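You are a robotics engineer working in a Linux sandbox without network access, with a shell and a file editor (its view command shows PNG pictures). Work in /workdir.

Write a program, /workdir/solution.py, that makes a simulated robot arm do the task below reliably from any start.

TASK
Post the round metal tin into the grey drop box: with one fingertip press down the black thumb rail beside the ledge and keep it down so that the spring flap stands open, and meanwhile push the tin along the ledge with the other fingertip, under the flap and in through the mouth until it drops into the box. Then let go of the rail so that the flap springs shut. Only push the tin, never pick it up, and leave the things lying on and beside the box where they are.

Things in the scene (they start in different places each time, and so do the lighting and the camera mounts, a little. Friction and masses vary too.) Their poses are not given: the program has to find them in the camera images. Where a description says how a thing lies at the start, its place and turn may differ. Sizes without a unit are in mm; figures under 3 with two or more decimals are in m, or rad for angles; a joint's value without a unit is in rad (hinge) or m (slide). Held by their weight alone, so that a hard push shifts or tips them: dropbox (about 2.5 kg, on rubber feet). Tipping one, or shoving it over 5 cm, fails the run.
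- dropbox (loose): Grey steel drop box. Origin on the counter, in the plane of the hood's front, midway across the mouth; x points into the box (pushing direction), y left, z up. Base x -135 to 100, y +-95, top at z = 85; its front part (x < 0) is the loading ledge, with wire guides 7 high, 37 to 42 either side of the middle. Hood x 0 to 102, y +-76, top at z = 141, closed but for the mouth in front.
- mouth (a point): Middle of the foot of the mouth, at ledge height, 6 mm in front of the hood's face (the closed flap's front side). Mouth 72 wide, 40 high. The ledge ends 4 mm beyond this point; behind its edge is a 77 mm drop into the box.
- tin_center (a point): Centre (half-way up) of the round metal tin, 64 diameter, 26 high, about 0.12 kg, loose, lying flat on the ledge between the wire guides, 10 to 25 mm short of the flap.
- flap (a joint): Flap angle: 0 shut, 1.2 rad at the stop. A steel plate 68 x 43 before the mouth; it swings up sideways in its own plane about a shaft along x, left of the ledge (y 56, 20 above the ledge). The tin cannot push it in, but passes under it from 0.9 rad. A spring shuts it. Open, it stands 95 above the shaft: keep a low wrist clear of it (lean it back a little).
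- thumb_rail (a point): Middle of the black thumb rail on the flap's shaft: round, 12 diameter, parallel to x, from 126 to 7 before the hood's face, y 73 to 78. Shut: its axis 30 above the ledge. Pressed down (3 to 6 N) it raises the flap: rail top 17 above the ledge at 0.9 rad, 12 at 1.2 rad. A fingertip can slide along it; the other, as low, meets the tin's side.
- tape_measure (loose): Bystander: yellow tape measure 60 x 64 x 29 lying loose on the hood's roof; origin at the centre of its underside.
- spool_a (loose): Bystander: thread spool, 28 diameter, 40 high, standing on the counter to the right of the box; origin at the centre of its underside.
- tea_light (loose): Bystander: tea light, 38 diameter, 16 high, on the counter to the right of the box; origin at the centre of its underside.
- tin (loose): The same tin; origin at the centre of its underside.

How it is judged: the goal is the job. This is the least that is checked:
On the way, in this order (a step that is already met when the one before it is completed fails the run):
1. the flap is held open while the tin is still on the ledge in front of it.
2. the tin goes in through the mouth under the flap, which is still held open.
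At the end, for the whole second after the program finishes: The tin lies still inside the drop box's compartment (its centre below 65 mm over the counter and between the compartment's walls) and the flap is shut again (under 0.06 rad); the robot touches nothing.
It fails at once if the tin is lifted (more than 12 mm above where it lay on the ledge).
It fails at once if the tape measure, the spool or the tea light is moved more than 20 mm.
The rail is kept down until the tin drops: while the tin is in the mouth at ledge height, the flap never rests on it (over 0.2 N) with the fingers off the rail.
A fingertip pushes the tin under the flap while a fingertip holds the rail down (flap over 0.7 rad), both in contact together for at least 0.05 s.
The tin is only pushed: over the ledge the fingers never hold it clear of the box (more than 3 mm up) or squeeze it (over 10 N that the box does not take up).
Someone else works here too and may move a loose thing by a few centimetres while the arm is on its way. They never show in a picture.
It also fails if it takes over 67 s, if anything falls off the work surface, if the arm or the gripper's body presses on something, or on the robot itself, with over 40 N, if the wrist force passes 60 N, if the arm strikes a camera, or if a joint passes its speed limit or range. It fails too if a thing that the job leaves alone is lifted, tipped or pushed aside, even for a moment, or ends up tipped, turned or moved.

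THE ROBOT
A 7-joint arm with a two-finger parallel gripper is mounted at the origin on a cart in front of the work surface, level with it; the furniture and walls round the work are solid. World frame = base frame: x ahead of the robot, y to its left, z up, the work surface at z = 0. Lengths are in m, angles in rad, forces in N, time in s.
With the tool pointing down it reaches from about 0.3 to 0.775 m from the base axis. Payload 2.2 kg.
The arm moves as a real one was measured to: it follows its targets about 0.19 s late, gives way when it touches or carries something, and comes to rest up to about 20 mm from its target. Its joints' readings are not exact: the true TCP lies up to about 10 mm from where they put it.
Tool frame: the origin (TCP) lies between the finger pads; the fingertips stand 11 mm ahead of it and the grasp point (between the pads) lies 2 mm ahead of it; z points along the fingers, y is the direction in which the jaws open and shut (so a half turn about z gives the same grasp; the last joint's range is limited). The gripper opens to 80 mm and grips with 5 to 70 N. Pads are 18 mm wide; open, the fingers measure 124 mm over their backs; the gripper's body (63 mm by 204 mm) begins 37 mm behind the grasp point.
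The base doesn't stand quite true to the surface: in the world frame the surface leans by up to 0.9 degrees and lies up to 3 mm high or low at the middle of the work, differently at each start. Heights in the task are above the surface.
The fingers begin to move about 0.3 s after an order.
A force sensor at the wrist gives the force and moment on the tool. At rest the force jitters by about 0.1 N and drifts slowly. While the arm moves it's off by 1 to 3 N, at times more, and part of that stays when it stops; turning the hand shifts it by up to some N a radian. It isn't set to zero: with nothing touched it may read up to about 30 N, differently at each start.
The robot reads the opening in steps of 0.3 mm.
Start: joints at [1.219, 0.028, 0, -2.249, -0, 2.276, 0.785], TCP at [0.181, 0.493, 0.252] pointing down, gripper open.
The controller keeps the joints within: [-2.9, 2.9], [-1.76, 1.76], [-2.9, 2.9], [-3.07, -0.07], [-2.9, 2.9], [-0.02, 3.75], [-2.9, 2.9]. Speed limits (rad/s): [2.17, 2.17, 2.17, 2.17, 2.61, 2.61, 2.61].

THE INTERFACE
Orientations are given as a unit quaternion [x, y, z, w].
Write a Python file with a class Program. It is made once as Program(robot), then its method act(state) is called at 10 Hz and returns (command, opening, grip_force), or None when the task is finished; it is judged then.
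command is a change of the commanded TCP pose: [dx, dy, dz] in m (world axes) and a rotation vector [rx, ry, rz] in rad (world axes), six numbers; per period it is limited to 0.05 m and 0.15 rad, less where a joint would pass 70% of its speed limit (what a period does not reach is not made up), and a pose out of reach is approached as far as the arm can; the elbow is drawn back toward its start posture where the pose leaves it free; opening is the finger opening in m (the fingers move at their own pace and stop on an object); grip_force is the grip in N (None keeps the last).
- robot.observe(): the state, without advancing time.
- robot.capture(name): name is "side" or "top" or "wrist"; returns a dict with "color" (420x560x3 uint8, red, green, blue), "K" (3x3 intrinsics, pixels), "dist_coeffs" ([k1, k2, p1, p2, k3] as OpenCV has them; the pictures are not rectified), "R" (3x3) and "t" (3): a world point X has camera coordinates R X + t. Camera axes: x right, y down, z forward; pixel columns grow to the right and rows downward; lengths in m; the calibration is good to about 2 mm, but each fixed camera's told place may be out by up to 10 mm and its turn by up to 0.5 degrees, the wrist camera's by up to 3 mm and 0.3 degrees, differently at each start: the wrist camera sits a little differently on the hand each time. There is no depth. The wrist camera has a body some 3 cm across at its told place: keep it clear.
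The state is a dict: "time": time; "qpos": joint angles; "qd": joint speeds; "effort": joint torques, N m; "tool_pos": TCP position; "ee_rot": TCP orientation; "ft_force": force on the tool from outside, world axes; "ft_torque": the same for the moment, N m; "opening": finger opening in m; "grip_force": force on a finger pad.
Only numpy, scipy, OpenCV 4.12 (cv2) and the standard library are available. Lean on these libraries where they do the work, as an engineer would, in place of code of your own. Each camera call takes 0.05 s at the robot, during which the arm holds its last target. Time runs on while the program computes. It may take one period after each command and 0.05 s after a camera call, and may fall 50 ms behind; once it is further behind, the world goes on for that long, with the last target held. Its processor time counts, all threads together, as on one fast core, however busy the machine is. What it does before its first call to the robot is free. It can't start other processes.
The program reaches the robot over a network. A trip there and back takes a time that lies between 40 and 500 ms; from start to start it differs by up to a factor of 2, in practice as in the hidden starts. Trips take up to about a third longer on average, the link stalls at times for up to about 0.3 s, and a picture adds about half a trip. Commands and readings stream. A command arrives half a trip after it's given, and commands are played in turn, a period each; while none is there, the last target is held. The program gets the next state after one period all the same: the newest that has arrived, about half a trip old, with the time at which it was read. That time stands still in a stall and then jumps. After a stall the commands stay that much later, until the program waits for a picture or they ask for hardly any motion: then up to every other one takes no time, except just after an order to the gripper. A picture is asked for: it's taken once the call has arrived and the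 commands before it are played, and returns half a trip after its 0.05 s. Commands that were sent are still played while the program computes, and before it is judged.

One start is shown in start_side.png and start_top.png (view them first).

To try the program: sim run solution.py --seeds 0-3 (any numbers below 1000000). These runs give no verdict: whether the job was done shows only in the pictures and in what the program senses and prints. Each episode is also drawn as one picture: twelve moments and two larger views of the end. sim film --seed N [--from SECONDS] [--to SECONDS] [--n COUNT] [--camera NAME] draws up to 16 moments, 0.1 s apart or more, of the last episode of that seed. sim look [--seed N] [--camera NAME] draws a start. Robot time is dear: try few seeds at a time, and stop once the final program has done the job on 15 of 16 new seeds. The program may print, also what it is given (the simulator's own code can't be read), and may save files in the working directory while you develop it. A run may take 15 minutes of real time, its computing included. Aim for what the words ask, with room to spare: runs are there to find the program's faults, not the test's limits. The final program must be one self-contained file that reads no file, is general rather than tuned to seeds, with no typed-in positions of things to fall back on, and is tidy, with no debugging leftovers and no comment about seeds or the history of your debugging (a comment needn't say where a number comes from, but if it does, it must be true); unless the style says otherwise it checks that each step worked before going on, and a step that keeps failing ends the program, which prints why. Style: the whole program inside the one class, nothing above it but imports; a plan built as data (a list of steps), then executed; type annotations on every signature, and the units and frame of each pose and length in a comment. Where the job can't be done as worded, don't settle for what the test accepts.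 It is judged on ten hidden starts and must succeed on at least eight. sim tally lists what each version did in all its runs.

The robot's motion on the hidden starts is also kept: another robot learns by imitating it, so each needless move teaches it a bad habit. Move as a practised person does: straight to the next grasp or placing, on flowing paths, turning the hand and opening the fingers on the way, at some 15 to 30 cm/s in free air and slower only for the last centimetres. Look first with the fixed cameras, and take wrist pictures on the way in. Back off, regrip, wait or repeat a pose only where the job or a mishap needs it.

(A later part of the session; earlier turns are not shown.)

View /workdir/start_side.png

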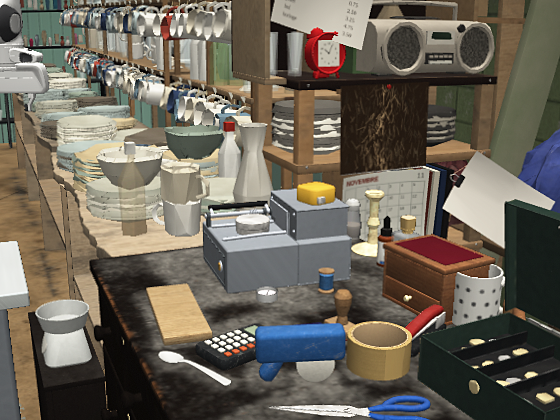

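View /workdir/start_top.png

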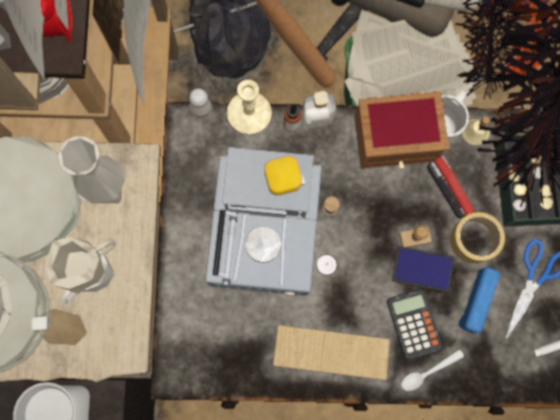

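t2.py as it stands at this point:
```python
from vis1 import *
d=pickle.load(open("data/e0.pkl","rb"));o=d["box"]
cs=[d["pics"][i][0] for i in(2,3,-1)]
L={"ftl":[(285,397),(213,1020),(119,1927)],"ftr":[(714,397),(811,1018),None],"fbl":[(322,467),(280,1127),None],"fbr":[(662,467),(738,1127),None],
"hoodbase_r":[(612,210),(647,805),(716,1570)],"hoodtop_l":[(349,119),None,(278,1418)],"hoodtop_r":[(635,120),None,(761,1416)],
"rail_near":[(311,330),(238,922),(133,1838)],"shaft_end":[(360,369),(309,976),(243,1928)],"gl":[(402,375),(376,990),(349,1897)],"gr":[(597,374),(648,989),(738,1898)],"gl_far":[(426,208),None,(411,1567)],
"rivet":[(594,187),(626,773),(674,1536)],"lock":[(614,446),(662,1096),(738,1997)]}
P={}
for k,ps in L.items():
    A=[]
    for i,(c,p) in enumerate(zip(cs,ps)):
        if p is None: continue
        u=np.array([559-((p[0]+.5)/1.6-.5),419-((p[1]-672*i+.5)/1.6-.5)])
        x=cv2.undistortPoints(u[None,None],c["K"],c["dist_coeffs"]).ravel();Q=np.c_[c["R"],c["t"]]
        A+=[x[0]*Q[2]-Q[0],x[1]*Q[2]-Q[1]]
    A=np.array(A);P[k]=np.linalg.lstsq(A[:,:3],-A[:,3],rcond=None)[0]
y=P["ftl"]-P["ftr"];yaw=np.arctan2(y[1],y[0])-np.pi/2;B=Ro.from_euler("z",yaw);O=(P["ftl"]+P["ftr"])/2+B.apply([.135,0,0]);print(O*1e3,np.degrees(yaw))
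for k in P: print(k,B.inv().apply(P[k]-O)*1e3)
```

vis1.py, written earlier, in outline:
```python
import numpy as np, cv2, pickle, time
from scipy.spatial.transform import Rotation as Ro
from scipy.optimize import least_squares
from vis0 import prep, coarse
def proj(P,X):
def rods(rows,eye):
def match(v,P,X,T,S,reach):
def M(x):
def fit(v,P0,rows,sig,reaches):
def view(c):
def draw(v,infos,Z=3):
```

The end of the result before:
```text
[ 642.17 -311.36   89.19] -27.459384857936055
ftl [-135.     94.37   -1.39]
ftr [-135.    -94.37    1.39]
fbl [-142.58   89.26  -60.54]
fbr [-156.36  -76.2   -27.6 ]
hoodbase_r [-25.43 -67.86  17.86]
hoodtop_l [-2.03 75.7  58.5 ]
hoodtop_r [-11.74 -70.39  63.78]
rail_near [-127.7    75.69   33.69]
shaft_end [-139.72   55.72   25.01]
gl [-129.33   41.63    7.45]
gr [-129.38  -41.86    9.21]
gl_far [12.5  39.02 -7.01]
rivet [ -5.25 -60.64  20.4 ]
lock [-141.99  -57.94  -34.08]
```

```bash
cd /workdir; cat >> t2.py <<'E'
G={"ftl":(-134,94,-1),"ftr":(-134,-94,-1),"hoodbase_r":(0,-76,0),"hoodtop_l":(-1,76,56),"hoodtop_r":(-1,-76,56),"rail_near":(-126,75.6,30),"fbl":(-134,94,-82),"fbr":(-134,-94,-82),"gl":(-125,42,4),"gr":(-125,-42,4)}
for i,c in enumerate(cs):
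    ks=[k for k in G if L[k][i]]
    U=np.array([[559-((L[k][i][0]+.5)/1.6-.5),419-((L[k][i][1]-672*i+.5)/1.6-.5)] for k in ks]);X=np.array([G[k] for k in ks])/1e3
    _,r,t=cv2.solvePnP(X,U,c["K"],c["dist_coeffs"],flags=cv2.SOLVEPNP_SQPNP);r,t=cv2.solvePnPRefineLM(X,U,c["K"],c["dist_coeffs"],r,t)
    e=cv2.projectPoints(X,r,t,c["K"],c["dist_coeffs"])[0][:,0]-U
    print(c["R"].T@(t.ravel()-c["t"])*1e3,Ro.from_matrix(c["R"].T@cv2.Rodrigues(r)[0]).as_euler("xyz",degrees=True),dict(zip(ks,e.round(1).tolist())))
E
python3 t2.py | tail -3
```

```text
[ 640.63 -310.9    92.17] [ -0.51   0.01 -27.32] {'ftl': [0.7, 1.7], 'ftr': [-1.2, 1.3], 'hoodbase_r': [0.1, 0.8], 'hoodtop_l': [0.7, -0.7], 'hoodtop_r': [-2.2, 0.5], 'rail_near': [-0.4, -3.0], 'fbl': [-2.3, -2.4], 'fbr': [4.3, -3.0], 'gl': [-0.6, 2.4], 'gr': [1.0, 1.6]}
[ 639.78 -310.77   90.76] [ -2.36   1.17 -28.4 ] {'ftl': [0.5, 0.3], 'ftr': [-6.0, 2.1], 'hoodbase_r': [-2.2, 0.6], 'rail_near': [-0.1, -2.0], 'fbl': [-6.7, -4.3], 'fbr': [13.1, -4.9], 'gl': [0.8, 2.4], 'gr': [1.5, 3.6]}
[ 637.79 -312.37   92.84] [ -1.95   0.17 -28.5 ] {'ftl': [1.7, -1.5], 'hoodbase_r': [6.9, 1.4], 'hoodtop_l': [-1.9, -3.6], 'hoodtop_r': [-6.4, 0.3], 'rail_near': [-0.4, -2.1], 'gl': [1.2, 4.7], 'gr': [-0.3, 0.7]}
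```

```bash
cd /workdir; cat > t3.py <<'E'
from vis1 import *
d=pickle.load(open("data/e0.pkl","rb"))
ims=[]
B=M([.641,-.311,.090,0,0,np.radians(-27.4)])
for i in (2,3,-1):
    v=view(d["pics"][i][0]);P=v["P"]@B;row=[]
    for z in(0,):
        H=P@np.array([[0,-.0004,.03],[-.0004,0,.12],[0,0,z],[0,0,1]])
        im=cv2.warpPerspective(v["img"][...,::-1],H,(600,480),flags=cv2.INTER_CUBIC|cv2.WARP_INVERSE_MAP)
        cv2.rectangle(im,(int(25/.4),int(30/.4)),(int(215/.4),int(165/.4)),(0,0,255));row.append(im)
    H=P@np.array([[0,0,-.135],[-.0004,0,.12],[0,-.0004,.07],[0,0,1]])
    im=cv2.warpPerspective(v["img"][...,::-1],H,(600,480),flags=cv2.INTER_CUBIC|cv2.WARP_INVERSE_MAP)
    cv2.rectangle(im,(int(25/.4),int(70/.4)),(int(215/.4),int(155/.4)),(0,0,255));row.append(im)
    H=P@np.array([[0,0,0],[-.0004,0,.12],[0,-.0004,.1],[0,0,1]])
    im=cv2.warpPerspective(v["img"][...,::-1],H,(600,480),flags=cv2.INTER_CUBIC|cv2.WARP_INVERSE_MAP)
    cv2.rectangle(im,(int(44/.4),int(44/.4)),(int(196/.4),int(100/.4)),(0,0,255));row.append(im)
    ims.append(np.hstack(row))
cv2.imwrite("v.png",np.vstack(ims))
E
python3 t3.py
```

View /workdir/v.png

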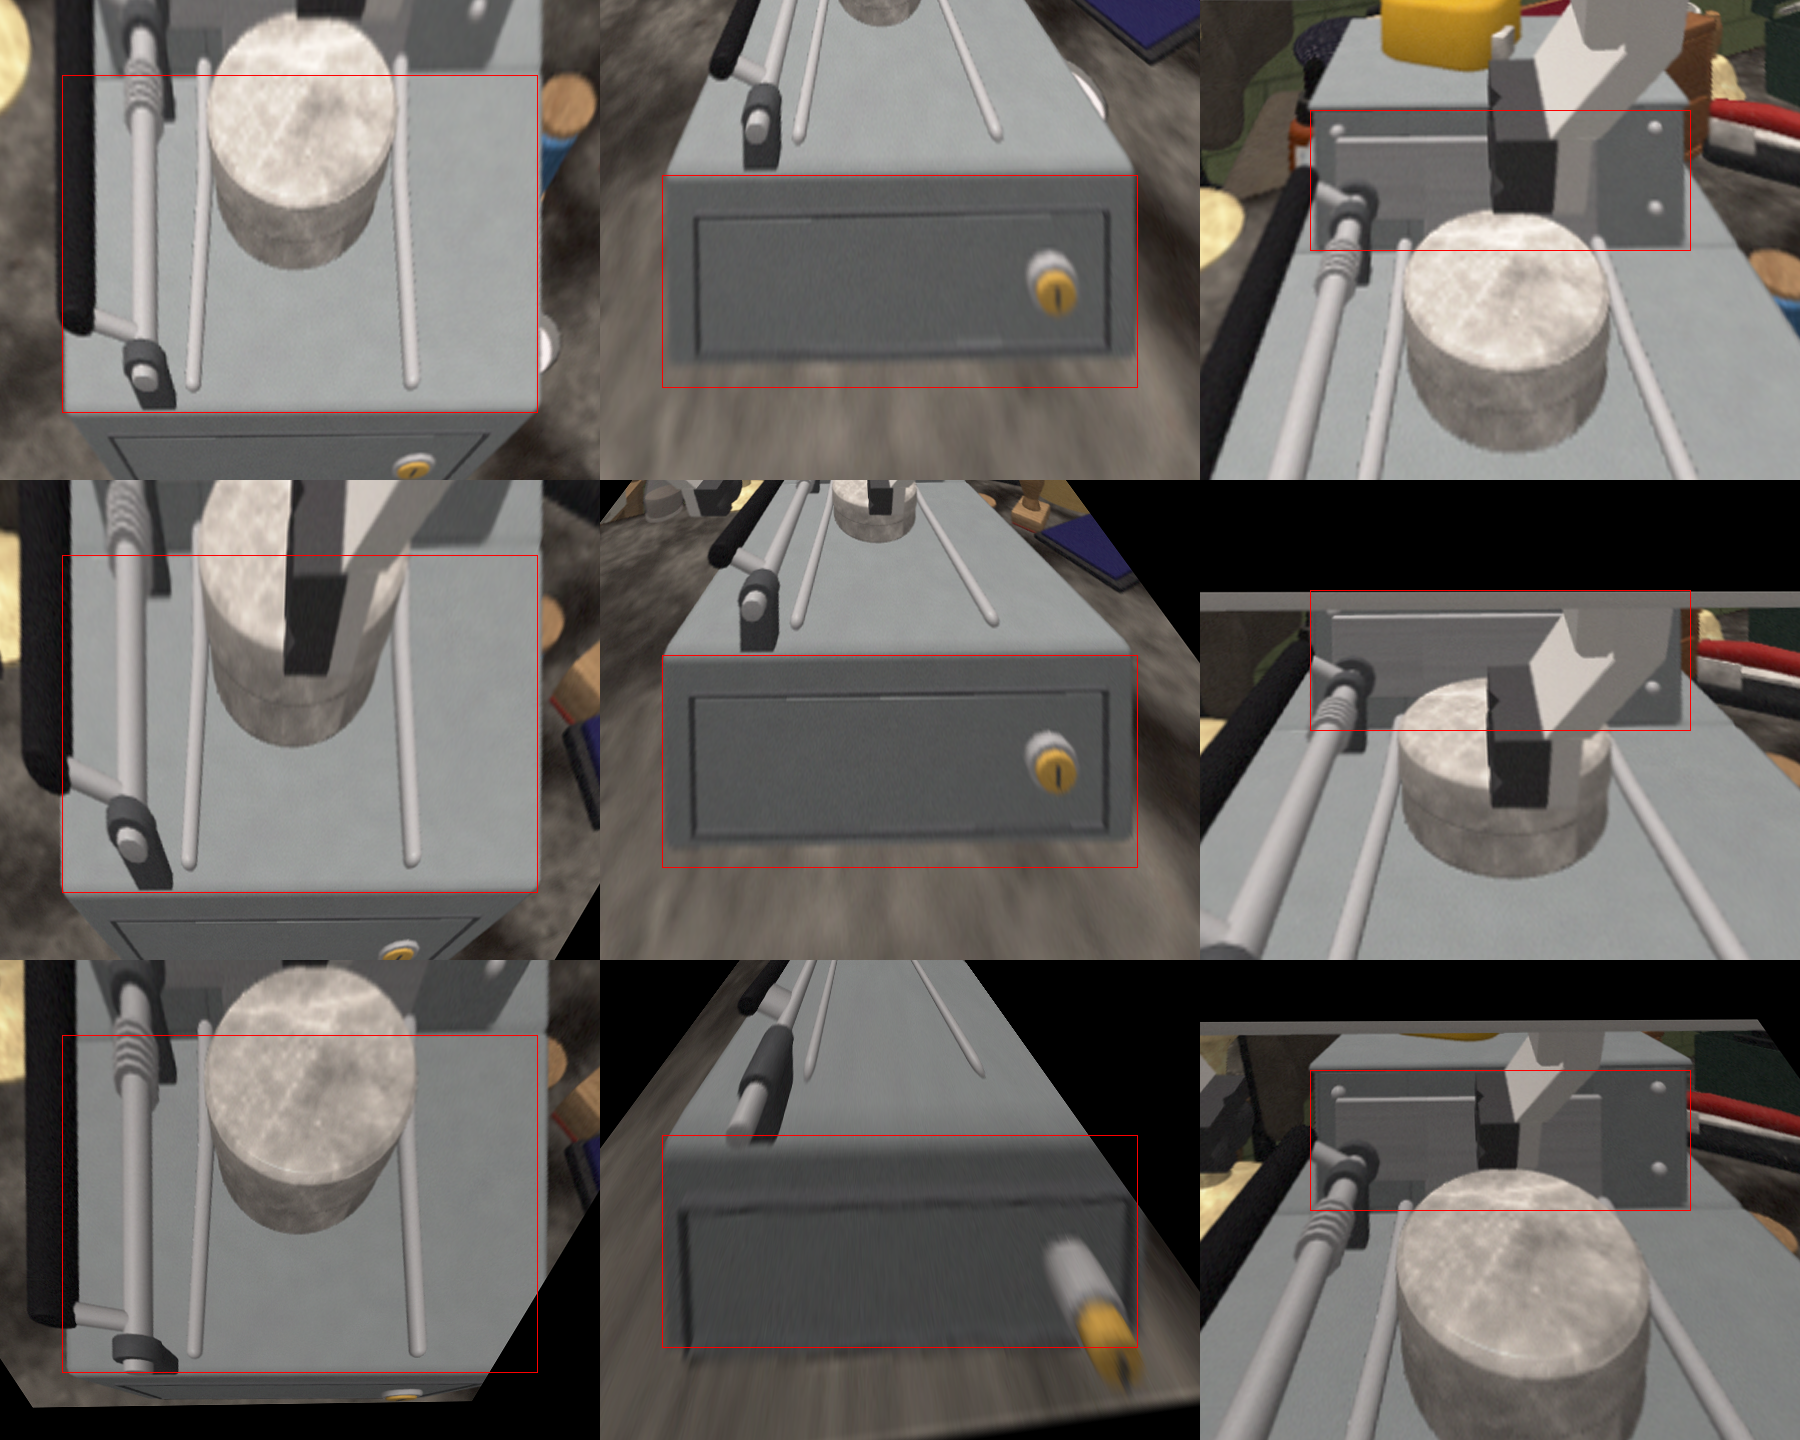

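```bash
cd /workdir; cat > t4.py <<'E'
from vis1 import *
import sys
N="sr bev fx bz hx gy0 gy1 gz gr rx ry rz".split()
def boxrows(p):
    sr,bev,fx,bz,hx,gy0,gy1,gz,gr,rx,ry,rz=p
    R=[]
    for s in(1,-1): R+=[((-120,ry,rz),(-15,ry,rz),6*s,s,24)]
    R+=[((-128,95-bev,-bev),(-10,95-bev,-bev),bev,0,14),((-128,bev-95,-bev),(-10,bev-95,-bev),-bev,0,24),
        ((fx,-85,-1),(fx,40,-1),0,0,20),((-135,-85,bz),(-135,85,bz),0,0,20),((hx,-70,0),(hx,-50,0),0,0,8),
        ((-135+bev,95-bev,-68),(-135+bev,95-bev,-8),bev,0,8),((-135+bev,bev-95,-68),(-135+bev,bev-95,-8),-bev,0,8),
        ((rx,-70,55),(rx,70,55),0,0,14)]
    for s in(1,-1):
        R+=[((-112,56,20),(-45,56,20),sr*s,0,12),((-118,gy0,gz),(-65,gy1,gz),gr*s,0,10),((-118,-gy0,gz),(-65,-gy1,gz),gr*s,0,10)]
    return R
p=np.array([4,3,-134,-74,0,42.5,38.5,3.5,3,-1,75.6,30.]);p0=p.copy()
V=[];
for f,b in(("e0",[.641,-.311,.090,0,0,-.478]),("e1",[.634,-.171,.087,-.01,0,-.065])):
    d=pickle.load(open(f"data/{f}.pkl","rb"))
    for c,s in d["pics"][2:]:
        v=view(c);B=M(np.array(b))
        x,inf=fit(v,v["P"]@B,boxrows(p)[:10],[.005]*3+[.005,.005,.03],(14,8,4));v["B"]=B@M(x);v["K"]=c["K"];v["E"]=np.c_[c["R"],c["t"]];V.append(v)
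kk=np.zeros(3);FK=float(sys.argv[1])
def Pm(v,x,kk): return (v["K"]+FK*np.array([[kk[0],0,kk[1]],[0,kk[0],kk[2]],[0,0,0]]))@v["E"]@v["B"]@M(x*.005)
xs=np.zeros((len(V),6))
for reach in(4,3,2,2):
    D=[]
    for v,x in zip(V,xs):
        P=Pm(v,x,kk);eye=-np.linalg.solve(P[:,:3],P[:,3]);X,T,S,I=rods(boxrows(p),eye);D.append((eye,*match(v,P,X,T,S,reach)))
    def f(z):
        R=boxrows(z[:12]);o=[(z[:12]-p0)*.1,z[12:15]*.1]
        for v,x,(eye,q,n,ok,b) in zip(V,z[15:].reshape(-1,6),D):
            o.append(((proj(Pm(v,x,z[12:15]),rods(R,eye)[0])-q)*n).sum(1)[ok])
        return np.concatenate(o)
    r=least_squares(f,np.r_[p,kk,xs.ravel()],loss="cauchy",f_scale=.4,max_nfev=8);z=r.x;p,kk,xs=z[:12],z[12:15],z[15:].reshape(-1,6)
    print(dict(zip(N,p.round(1).tolist())),kk,np.median(abs(r.fun)))
ims=[]
for k,(v,x,(eye,q,n,ok,b)) in enumerate(zip(V,xs,D)):
    B=v["B"]@M(x*.005);u=proj(Pm(v,x,kk),rods(boxrows(p),eye)[0]);r=((u-q)*n).sum(1)
    print(B[:3,3]*1e3,(B@[-.1,.075,.02,1])[:3]*1e3,Ro.from_matrix(B[:3,:3]).as_euler("xyz",degrees=True),np.array([np.median(r[I==i]) for i in range(I.max()+1)]).round(1))
    if k in(0,1,9,10): ims.append(draw(v,[dict(u=u,q=q,ok=ok)],2))
cv2.imwrite("v.png",np.vstack([np.hstack(ims[:2]),np.hstack(ims[2:])]))
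E
python3 t4.py 1 ; python3 t4.py 0
```

View /workdir/v.png

```text
{'sr': 3.6, 'bev': 2.4, 'fx': -135.0, 'bz': -74.4, 'hx': -2.9, 'gy0': 41.3, 'gy1': 37.9, 'gz': 5.4, 'gr': 2.8, 'rx': -0.6, 'ry': 76.2, 'rz': 30.2} [-1.32  1.56 -1.95] 0.38193569976463615
{'sr': 3.7, 'bev': 2.9, 'fx': -135.8, 'bz': -74.4, 'hx': -4.3, 'gy0': 41.1, 'gy1': 37.9, 'gz': 5.2, 'gr': 2.8, 'rx': -0.9, 'ry': 76.3, 'rz': 29.5} [-2.03  2.28 -3.29] 0.284642477178337
{'sr': 3.5, 'bev': 4.1, 'fx': -136.4, 'bz': -73.6, 'hx': -4.4, 'gy0': 41.5, 'gy1': 38.4, 'gz': 3.5, 'gr': 2.8, 'rx': -2.6, 'ry': 76.6, 'rz': 28.4} [-0.13  2.44 -6.11] 0.21569502227727674
{'sr': 3.5, 'bev': 4.5, 'fx': -136.3, 'bz': -74.9, 'hx': -5.6, 'gy0': 41.7, 'gy1': 38.5, 'gz': 2.9, 'gr': 2.8, 'rx': -3.4, 'ry': 76.6, 'rz': 28.4} [ 0.28  1.79 -1.08] 0.19496465520061876
[ 639.84 -311.84   95.31] [ 584.87 -199.45  114.58] [ -0.32  -0.18 -27.04] [ 0.3 -0.3 -2.1 -0.2  0.1 -0.3  0.6  0.4 -0.2  0.1 -0.7  0.2  0.1  0.7  0.3 -1.8]
[ 640.31 -309.86   95.05] [ 586.17 -196.79  112.66] [ -1.07  -0.56 -27.46] [ 0.  -0.  -0.1  0.  -0.1  0.1 -0.2  0.2  0.1  0.3 -0.   1.5 -0.1 -0.1 -0.3  0.1]
[ 640.35 -309.88   95.1 ] [ 586.21 -196.82  112.73] [ -1.03  -0.58 -27.46] [ 0.1 -0.1  0.1 -0.  -0.   0.  -0.1  0.1  0.1  0.6 -0.   1.5 -0.1 -0.1 -0.3  0.1]
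[ 640.42 -309.92   95.1 ] [ 586.24 -196.88  112.79] [ -1.    -0.58 -27.45] [ 0.1 -0.1 -0.   0.  -0.   0.  -0.2  0.  -0.1  0.5 -0.   1.5 -0.1 -0.1 -0.2  0.1]
[ 640.39 -309.91   95.02] [ 586.3  -196.82  112.62] [ -1.08  -0.56 -27.48] [ 0.1 -0.1  0.1 -0.1  0.1 -0.1  0.   0.   0.1  0.6  0.   1.6 -0.1 -0.1 -0.2  0.1]
[ 640.32 -309.84   94.92] [ 586.21 -196.77  112.57] [ -1.1   -0.52 -27.46] [ 0.1 -0.  -0.1 -0.1  0.1 -0.1  0.   0.2  0.2  0.6 -0.   1.5 -0.  -0.  -0.2  0.1]
[ 640.19 -309.76   94.88] [ 586.06 -196.69  112.48] [ -1.12  -0.53 -27.46] [ 0.1 -0.  -0.  -0.  -0.  -0.  -0.   0.3  0.1  0.3 -0.   1.5  0.  -0.1 -0.2  0. ]
[ 640.15 -309.66   94.84] [ 585.95 -196.63  112.5 ] [ -1.12  -0.5  -27.42] [-0.  -0.   0.2 -0.1  0.1  0.1 -0.2  0.3  0.2  0.6  0.   1.6  0.  -0.1 -0.2  0.1]
[ 640.33 -311.56   94.33] [ 585.71 -198.85  112.67] [ -1.21  -0.04 -27.13] [ 0.  -0.   0.   0.2  0.  -0.5  0.1 -0.8  0.1  0.2 -0.1  2.  -0.4  0.2  0.  -0.9]
[ 634.77 -173.52   89.35] [539.75 -91.59 106.17] [-2.22 -0.15 -3.65] [ 0.2 -0.2  0.4 -0.2 -0.   0.1  0.2 -1.9  0.9  1.2 -0.1  0.9 -0.2 -0.2 -0.4  0.6]
[ 633.13 -171.65   91.51] [537.56 -90.66 109.75] [-1.21 -0.1  -3.27] [-0.1 -0.  -0.  -0.  -0.2  2.1  0.1 -0.1 -0.1  0.1  0.1  1.4 -0.2 -0.  -0.2  0.4]
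[ 633.26 -171.63   91.42] [537.68 -90.66 109.7 ] [-1.23 -0.06 -3.26] [-0.   0.  -0.1 -0.  -0.   1.9 -0.   0.  -0.1  0.1  0.2  1.2 -0.2  0.  -0.2  0.4]
[ 633.36 -171.79   91.56] [537.85 -90.75 109.87] [-1.16 -0.09 -3.31] [-0.1  0.1  0.2  0.  -0.1  1.6  0.  -0.1  0.   0.2  0.1  1.3 -0.3  0.  -0.3  0.3]
[ 633.27 -171.61   91.3 ] [537.66 -90.69 109.65] [-1.27  0.01 -3.22] [-0.1  0.1 -0.  -0.   0.2 -0.2  0.1 -0.1  0.  -0.2  0.1  1.4 -0.3  0.  -0.2  0.3]
[ 633.08 -171.7    91.36] [537.55 -90.68 109.63] [-1.26 -0.04 -3.29] [-0.  -0.   0.2 -0.  -0.1  2.2 -0.  -0.  -0.2 -0.1  0.1  1.3 -0.2 -0.1 -0.2  0.3]
[ 632.97 -171.71   91.42] [537.46 -90.67 109.71] [-1.23 -0.06 -3.3 ] [-0.1  0.   0.2 -0.  -0.1  1.9 -0.1  0.  -0.1 -0.5  0.2  1.4 -0.2 -0.1 -0.2  0.3]
[ 632.85 -171.73   91.41] [537.35 -90.68 109.68] [-1.24 -0.06 -3.3 ] [-0.   0.  -0.2  0.  -0.1  1.9 -0.   0.  -0.1  0.6  0.2  1.3 -0.2  0.  -0.2  0.3]
[ 633.63 -173.24   90.89] [538.12 -92.24 109.39] [-1.38  0.18 -3.25] [-0.2  0.2 -0.2  0.2  0.   0.   0.1 -1.9  1.1 -0.4 -0.   1.7 -0.5  0.1 -0.   0.1]
{'sr': 3.9, 'bev': 2.1, 'fx': -135.6, 'bz': -76.0, 'hx': -4.7, 'gy0': 40.9, 'gy1': 37.4, 'gz': 6.9, 'gr': 2.2, 'rx': 1.1, 'ry': 76.1, 'rz': 30.3} [-0. -0. -0.] 0.3637652368065383
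{'sr': 4.2, 'bev': 2.4, 'fx': -136.1, 'bz': -75.3, 'hx': -4.4, 'gy0': 41.2, 'gy1': 38.0, 'gz': 5.7, 'gr': 2.3, 'rx': 0.1, 'ry': 76.7, 'rz': 29.7} [-0. -0. -0.] 0.20514406630265786
{'sr': 4.2, 'bev': 3.0, 'fx': -136.3, 'bz': -75.7, 'hx': -4.6, 'gy0': 41.5, 'gy1': 38.4, 'gz': 4.7, 'gr': 2.3, 'rx': -1.5, 'ry': 76.9, 'rz': 29.2} [-0. -0. -0.] 0.17538076426653162
{'sr': 4.2, 'bev': 2.9, 'fx': -136.3, 'bz': -76.1, 'hx': -4.6, 'gy0': 41.5, 'gy1': 38.3, 'gz': 4.7, 'gr': 2.3, 'rx': -1.5, 'ry': 76.9, 'rz': 29.1} [ 0.  0. -0.] 0.17037324405268564
[ 640.94 -310.88   92.66] [ 586.73 -198.01  111.28] [ -0.97  -0.06 -27.36] [ 0.3  0.  -0.2 -0.   0.1 -0.2  0.6 -0.  -0.1  1.   0.2 -0.2  0.2 -0.1 -0.4 -0.2]
[ 640.9  -309.24   93.87] [ 586.3  -196.48  112.04] [ -0.7   -0.52 -27.25] [ 0.1 -0.1  0.5  0.  -0.1  0.1 -0.1  0.2  0.1 -0.4 -0.2  0.   0.2  0.1  0.1 -0.2]
[ 640.96 -309.24   93.93] [ 586.33 -196.5   112.07] [ -0.69  -0.55 -27.24] [ 0.2 -0.2  0.   0.  -0.1  0.1 -0.1  0.1  0.1  0.4 -0.1  0.   0.1  0.1  0.1 -0.2]
[ 641.02 -309.25   93.9 ] [ 586.37 -196.51  112.06] [ -0.69  -0.54 -27.23] [ 0.2 -0.1  0.2  0.  -0.1  0.2 -0.2  0.   0.1  0.  -0.2 -0.   0.1  0.1  0.1 -0.1]
[ 640.92 -309.25   93.94] [ 586.3  -196.5   112.03] [ -0.69  -0.57 -27.25] [ 0.1 -0.1 -0.1 -0.1  0.   0.   0.   0.1  0.1  0.4 -0.2  0.   0.1  0.1  0.1 -0.2]
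[ 640.87 -309.17   93.81] [ 586.2  -196.44  111.91] [ -0.72  -0.55 -27.22] [ 0.1 -0.1 -0.2 -0.1 -0.  -0.   0.   0.2  0.1  1.4 -0.3 -0.   0.2  0.1  0.1 -0.2]
[ 640.75 -309.14   93.76] [ 586.1  -196.4   111.85] [ -0.72  -0.55 -27.23] [ 0.1 -0.1  0.1 -0.  -0.1 -0.  -0.   0.3  0.1 -0.1 -0.3  0.   0.2  0.1  0.1 -0.2]
[ 640.69 -309.05   93.73] [ 585.94 -196.36  111.9 ] [ -0.69  -0.53 -27.18] [ 0.1 -0.1 -0.1 -0.  -0.1  0.1 -0.1  0.3  0.2  0.2 -0.3  0.   0.1  0.2  0.1 -0.2]
[ 640.42 -311.21   93.37] [ 585.83 -198.46  111.63] [ -0.92  -0.3  -27.21] [ 0.  -0.2 -0.1  0.2  0.3 -0.6  0.  -1.6  0.3 -0.2 -0.1  0.2 -0.8  0.1  0.8 -0.2]
[ 633.76 -171.87   88.98] [538.26 -91.03 108.22] [-0.87  0.22 -3.25] [ 0.7 -0.   1.4 -0.1  0.  -0.6  0.5 -0.5  0.1  0.1  0.1 -0.3  0.2 -0.  -0.4 -0. ]
[ 633.3  -170.67   90.35] [537.43 -90.12 108.98] [-0.97 -0.06 -3.05] [ 0.  -0.   0.1 -0.1 -0.2 -0.1  0.1 -0.1 -0.2 -0.2  0.2 -0.2  0.3 -0.3  0.1  0.1]
[ 633.5  -170.71   90.25] [537.68 -90.12 108.96] [-0.98 -0.   -3.07] [ 0.1 -0.   0.2 -0.  -0.3  0.4 -0.1 -0.  -0.1 -1.1  0.3 -0.2  0.1 -0.2  0.   0.1]
[ 633.54 -170.79   90.31] [537.75 -90.17 109.06] [-0.94 -0.01 -3.1 ] [-0.1  0.   0.1  0.  -0.1  1.9  0.  -0.1 -0.1 -0.6  0.3 -0.2  0.  -0.1  0.   0.1]
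[ 633.6  -170.71   90.11] [537.77 -90.15 108.91] [-1.01  0.08 -3.05] [ 0.   0.   0.  -0.1  0.1 -0.5  0.  -0.2  0.1 -0.8  0.3 -0.2 -0.  -0.2 -0.   0.1]
[ 633.3  -170.73   90.12] [537.49 -90.15 108.9 ] [-1.    0.05 -3.07] [ 0.  -0.   0.1 -0.  -0.  -0.3  0.   0.1 -0.3 -0.9  0.2 -0.2  0.1 -0.2  0.1  0.1]
[ 633.19 -170.74   90.21] [537.37 -90.17 108.97] [-0.95  0.01 -3.07] [-0.   0.   0.  -0.  -0.1 -0.  -0.1  0.  -0.2 -1.   0.2 -0.1  0.2 -0.1  0.1  0.1]
[ 633.06 -170.8    90.22] [537.27 -90.2  108.98] [-0.94 -0.   -3.09] [ 0.  -0.1 -0.2  0.  -0.1 -0.7  0.   0.1 -0.2 -0.7  0.2 -0.1  0.1 -0.1  0.2  0. ]
[ 633.56 -172.58   89.67] [537.89 -91.85 108.52] [-1.17  0.22 -3.12] [-0.1  0.2  0.   0.2  0.  -0.   0.1 -1.3  1.2 -0.2  0.2 -0.2 -0.2 -0.4  0.3  0.1]
```

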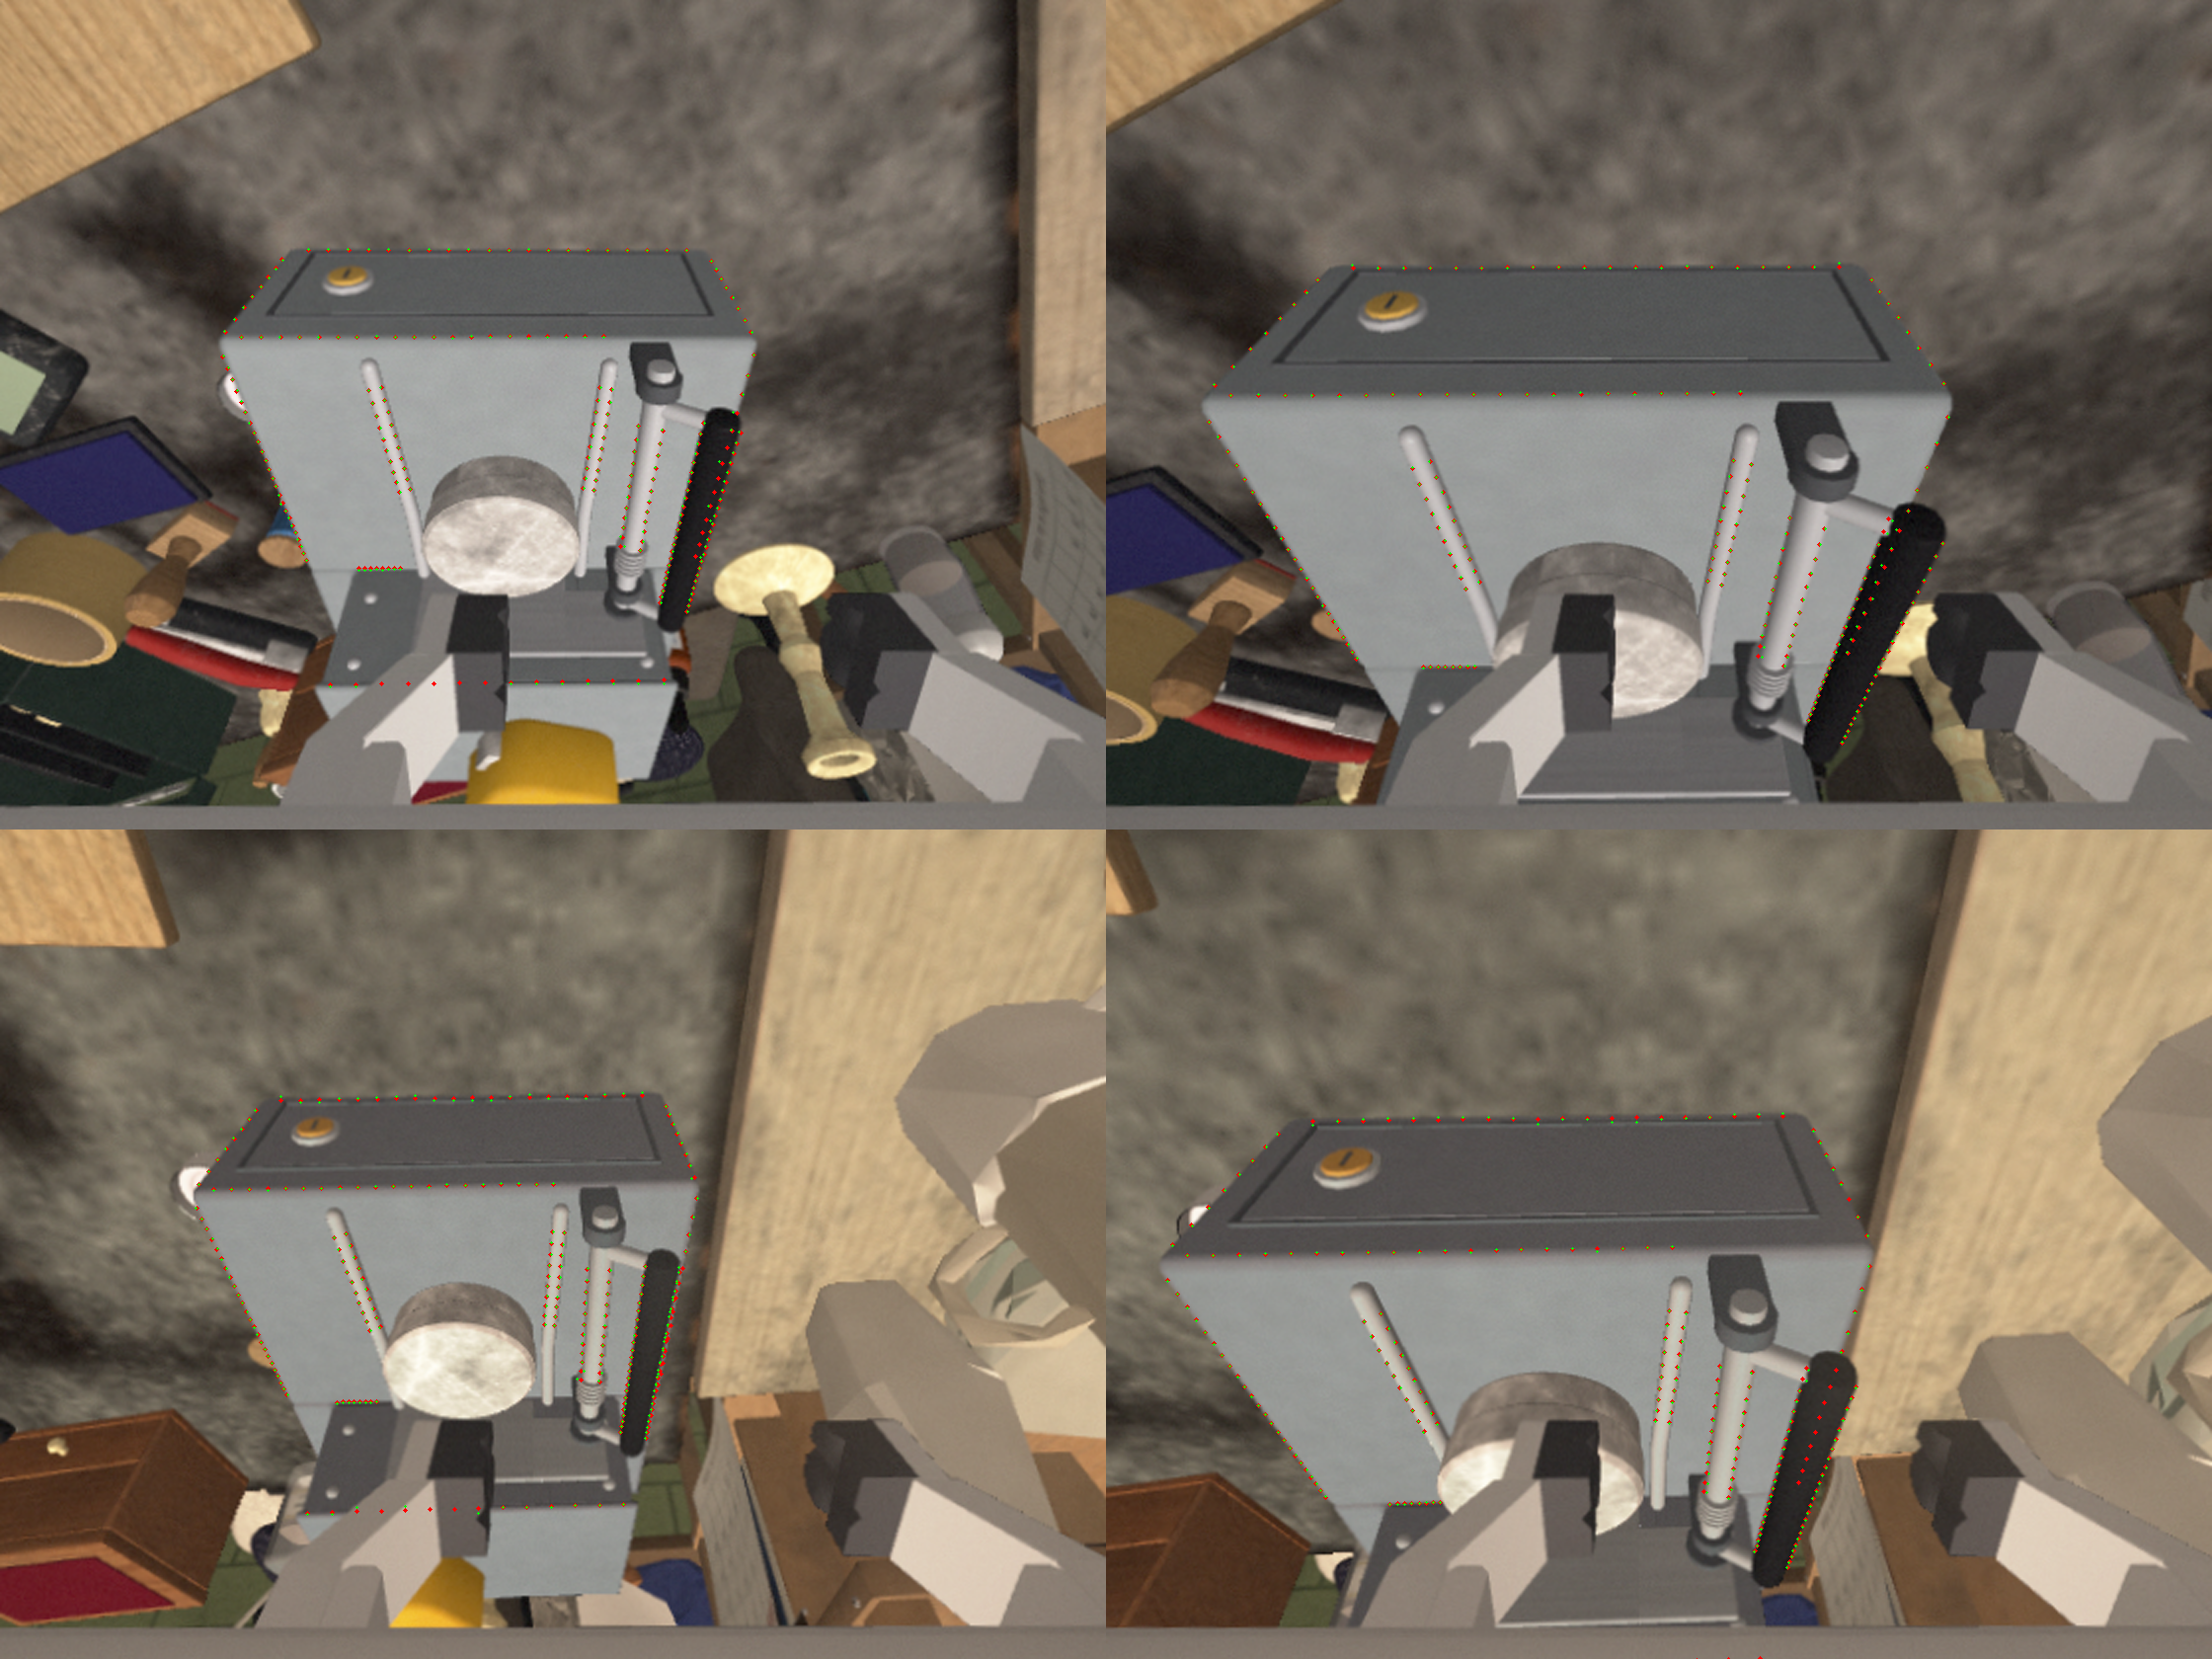

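```bash
cd /workdir; cat > t5.py <<'E'
from vis1 import *
def rows(p,h):
    ya0,ya1,xa1,yc0,yc1=p;R=[]
    for s in(1,-1):
        R+=[((8.7,s*(h+ya0),-5),(xa1,s*(h+ya1),8),0,s*SA,10),((8.7,s*(h+2),-7),(8.7,s*(h+7),-7),0,s*SB,6),((7,s*(h+yc0),-7),(-7,s*(h+yc1),-7),0,s*SC,10)]
    R+=[((7,h,-7),(3,h,-7),0,SC,4),((-3,h,-7),(-7,h,-7),0,SC,4)]
    return R
SA=SB=SC=0
p=np.array([9,9,7.3,8.2,8.2]);p0=p.copy()
S=[(d["wrist"],d["state"]) for d in(pickle.load(open(f"data/s{i}.pkl","rb")) for i in range(8))]
for f in("e0","e1"):
    d=pickle.load(open(f"data/{f}.pkl","rb"));S+=[d["pics"][i] for i in(2,3,-1)]
V=[]
for c,s in S:
    v=view(c);T=np.eye(4);T[:3,:3]=Ro.from_quat(s["ee_rot"]).as_matrix();T[:3,3]=s["tool_pos"];v["P"]=v["P"]@T;v["h"]=s["opening"]*500
    X,T_,S_,I=rods(rows(p,v["h"]),np.array([.078,-.0225,-.08]))
    u=proj(v["P"],X);t=proj(v["P"],X+1e-3*T_)-u;t/=np.linalg.norm(t,axis=1)[:,None];n=np.c_[t[:,1],-t[:,0]]
    best=[]
    G=np.mgrid[-4:4.1:.5,-4:4.1:.5,-4:4.1:1].reshape(3,-1).T/1e3
    U=proj(v["P"],(X[None]+G[:,None]).reshape(-1,3)).reshape(len(G),-1,2)
    sm=lambda U:cv2.remap(v["g"],*U.astype(np.float32).transpose(2,0,1),cv2.INTER_LINEAR)
    D=sm(U+1.2*n)-sm(U-1.2*n);k=np.argmax(np.minimum(abs(D),.6).sum(1));v["x"]=G[k]*1e3;V.append(v)
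    print(G[k]*1e3,np.array([D[k][I==i].mean() for i in range(8)]))
xs=np.array([v["x"] for v in V]);eye=np.array([.078,-.0225,-.08])
Pm=lambda v,x:v["P"]@M(np.r_[x/1e3,0,0,0])
for reach in(3,2,2):
    D=[match(v,Pm(v,x),*rods(rows(p,v["h"]),eye)[:3],reach) for v,x in zip(V,xs)]
    def f(z):
        return np.concatenate([(z[:5]-p0)*.3]+[((proj(Pm(v,x),rods(rows(z[:5],v["h"]),eye)[0])-q)*n).sum(1)[ok] for v,x,(q,n,ok,b) in zip(V,z[5:].reshape(-1,3),D)])
    r=least_squares(f,np.r_[p,xs.ravel()],loss="cauchy",f_scale=.4,max_nfev=10);p=r.x[:5];xs=r.x[5:].reshape(-1,3);print(p,np.median(abs(r.fun)))
print(xs,xs[:8].mean(0))
ims=[draw(v,[dict(u=proj(Pm(v,x),rods(rows(p,v["h"]),eye)[0]),q=D_[0],ok=D_[2])],4)[1130:1540,700:2050] for v,x,D_ in zip(V,xs,D)]
cv2.imwrite("v.png",np.vstack([ims[i] for i in(0,3,9,12)]))
E
python3 t5.py
```

View /workdir/v.png

```text
[-1.5 -1.   1. ] [-0.44 -0.33  0.45  0.38  0.4  -0.63  0.16  0.19]
[-2.  2.  1.] [-0.56 -0.3   0.6   0.44  0.13 -0.54  0.44  0.43]
[ 1.5 -3.  -3. ] [-0.68 -0.28  0.54 -1.06  0.16 -0.    0.58  0.62]
[0.  0.5 0. ] [-0.33 -0.55  0.58  0.62  0.57 -0.09  0.5   0.52]
[0. 1. 4.] [-0.45 -0.57  0.5   0.32  0.43 -0.47  0.27  0.32]
[1.5 1.5 3. ] [-0.57 -0.57  0.52  0.49  0.79 -0.4   0.55  0.56]
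[ 0.   1.5 -1. ] [-0.51 -0.58  0.49  0.72  0.62 -0.21  0.23  0.26]
[0. 0. 1.] [-0.66 -0.4   0.51  0.56  0.24 -0.49  0.52  0.68]
[-1.5  2.   0. ] [-0.45 -0.45  0.53  0.74  0.4  -0.22  0.52  0.54]
[-1.5  2.   0. ] [-0.57 -0.49  0.5   0.74  0.42 -0.33  0.25  0.23]
[-2.  2.  1.] [-0.53 -0.35  0.49  0.41  0.18 -0.66  0.47  0.49]
[-2. -1.  1.] [-0.17 -0.36  0.44  0.59  0.51 -0.4   0.36  0.4 ]
[-1.5 -1.   1. ] [-0.32 -0.32  0.54  0.64  0.49 -0.38  0.32  0.37]
[-1.5 -1.5  1. ] [-0.23 -0.34  0.53  0.7   0.49 -0.32  0.34  0.39]
[9.16 9.43 7.98 8.13 8.11] 0.1387743002063578
[ 9.7  10.02  7.94  8.66  8.63] 0.11380652545936798
[ 9.69 10.02  7.95  8.65  8.63] 0.11563905027179879
[[-2.46 -0.92  1.74]
 [-2.91  2.18  1.46]
 [ 0.02 -2.44 -1.74]
 [-1.09  1.25  1.14]
 [-0.89  1.15  4.77]
 [ 0.49  1.8   3.74]
 [-1.22  2.07  0.2 ]
 [-1.15  0.2   1.52]
 [-2.89  2.75  1.19]
 [-3.03  2.59  1.44]
 [-3.08  2.26  1.56]
 [-2.78 -0.52  1.72]
 [-2.59 -0.54  1.91]
 [-2.57 -0.95  1.92]] [-1.15  0.66  1.6 ]
```

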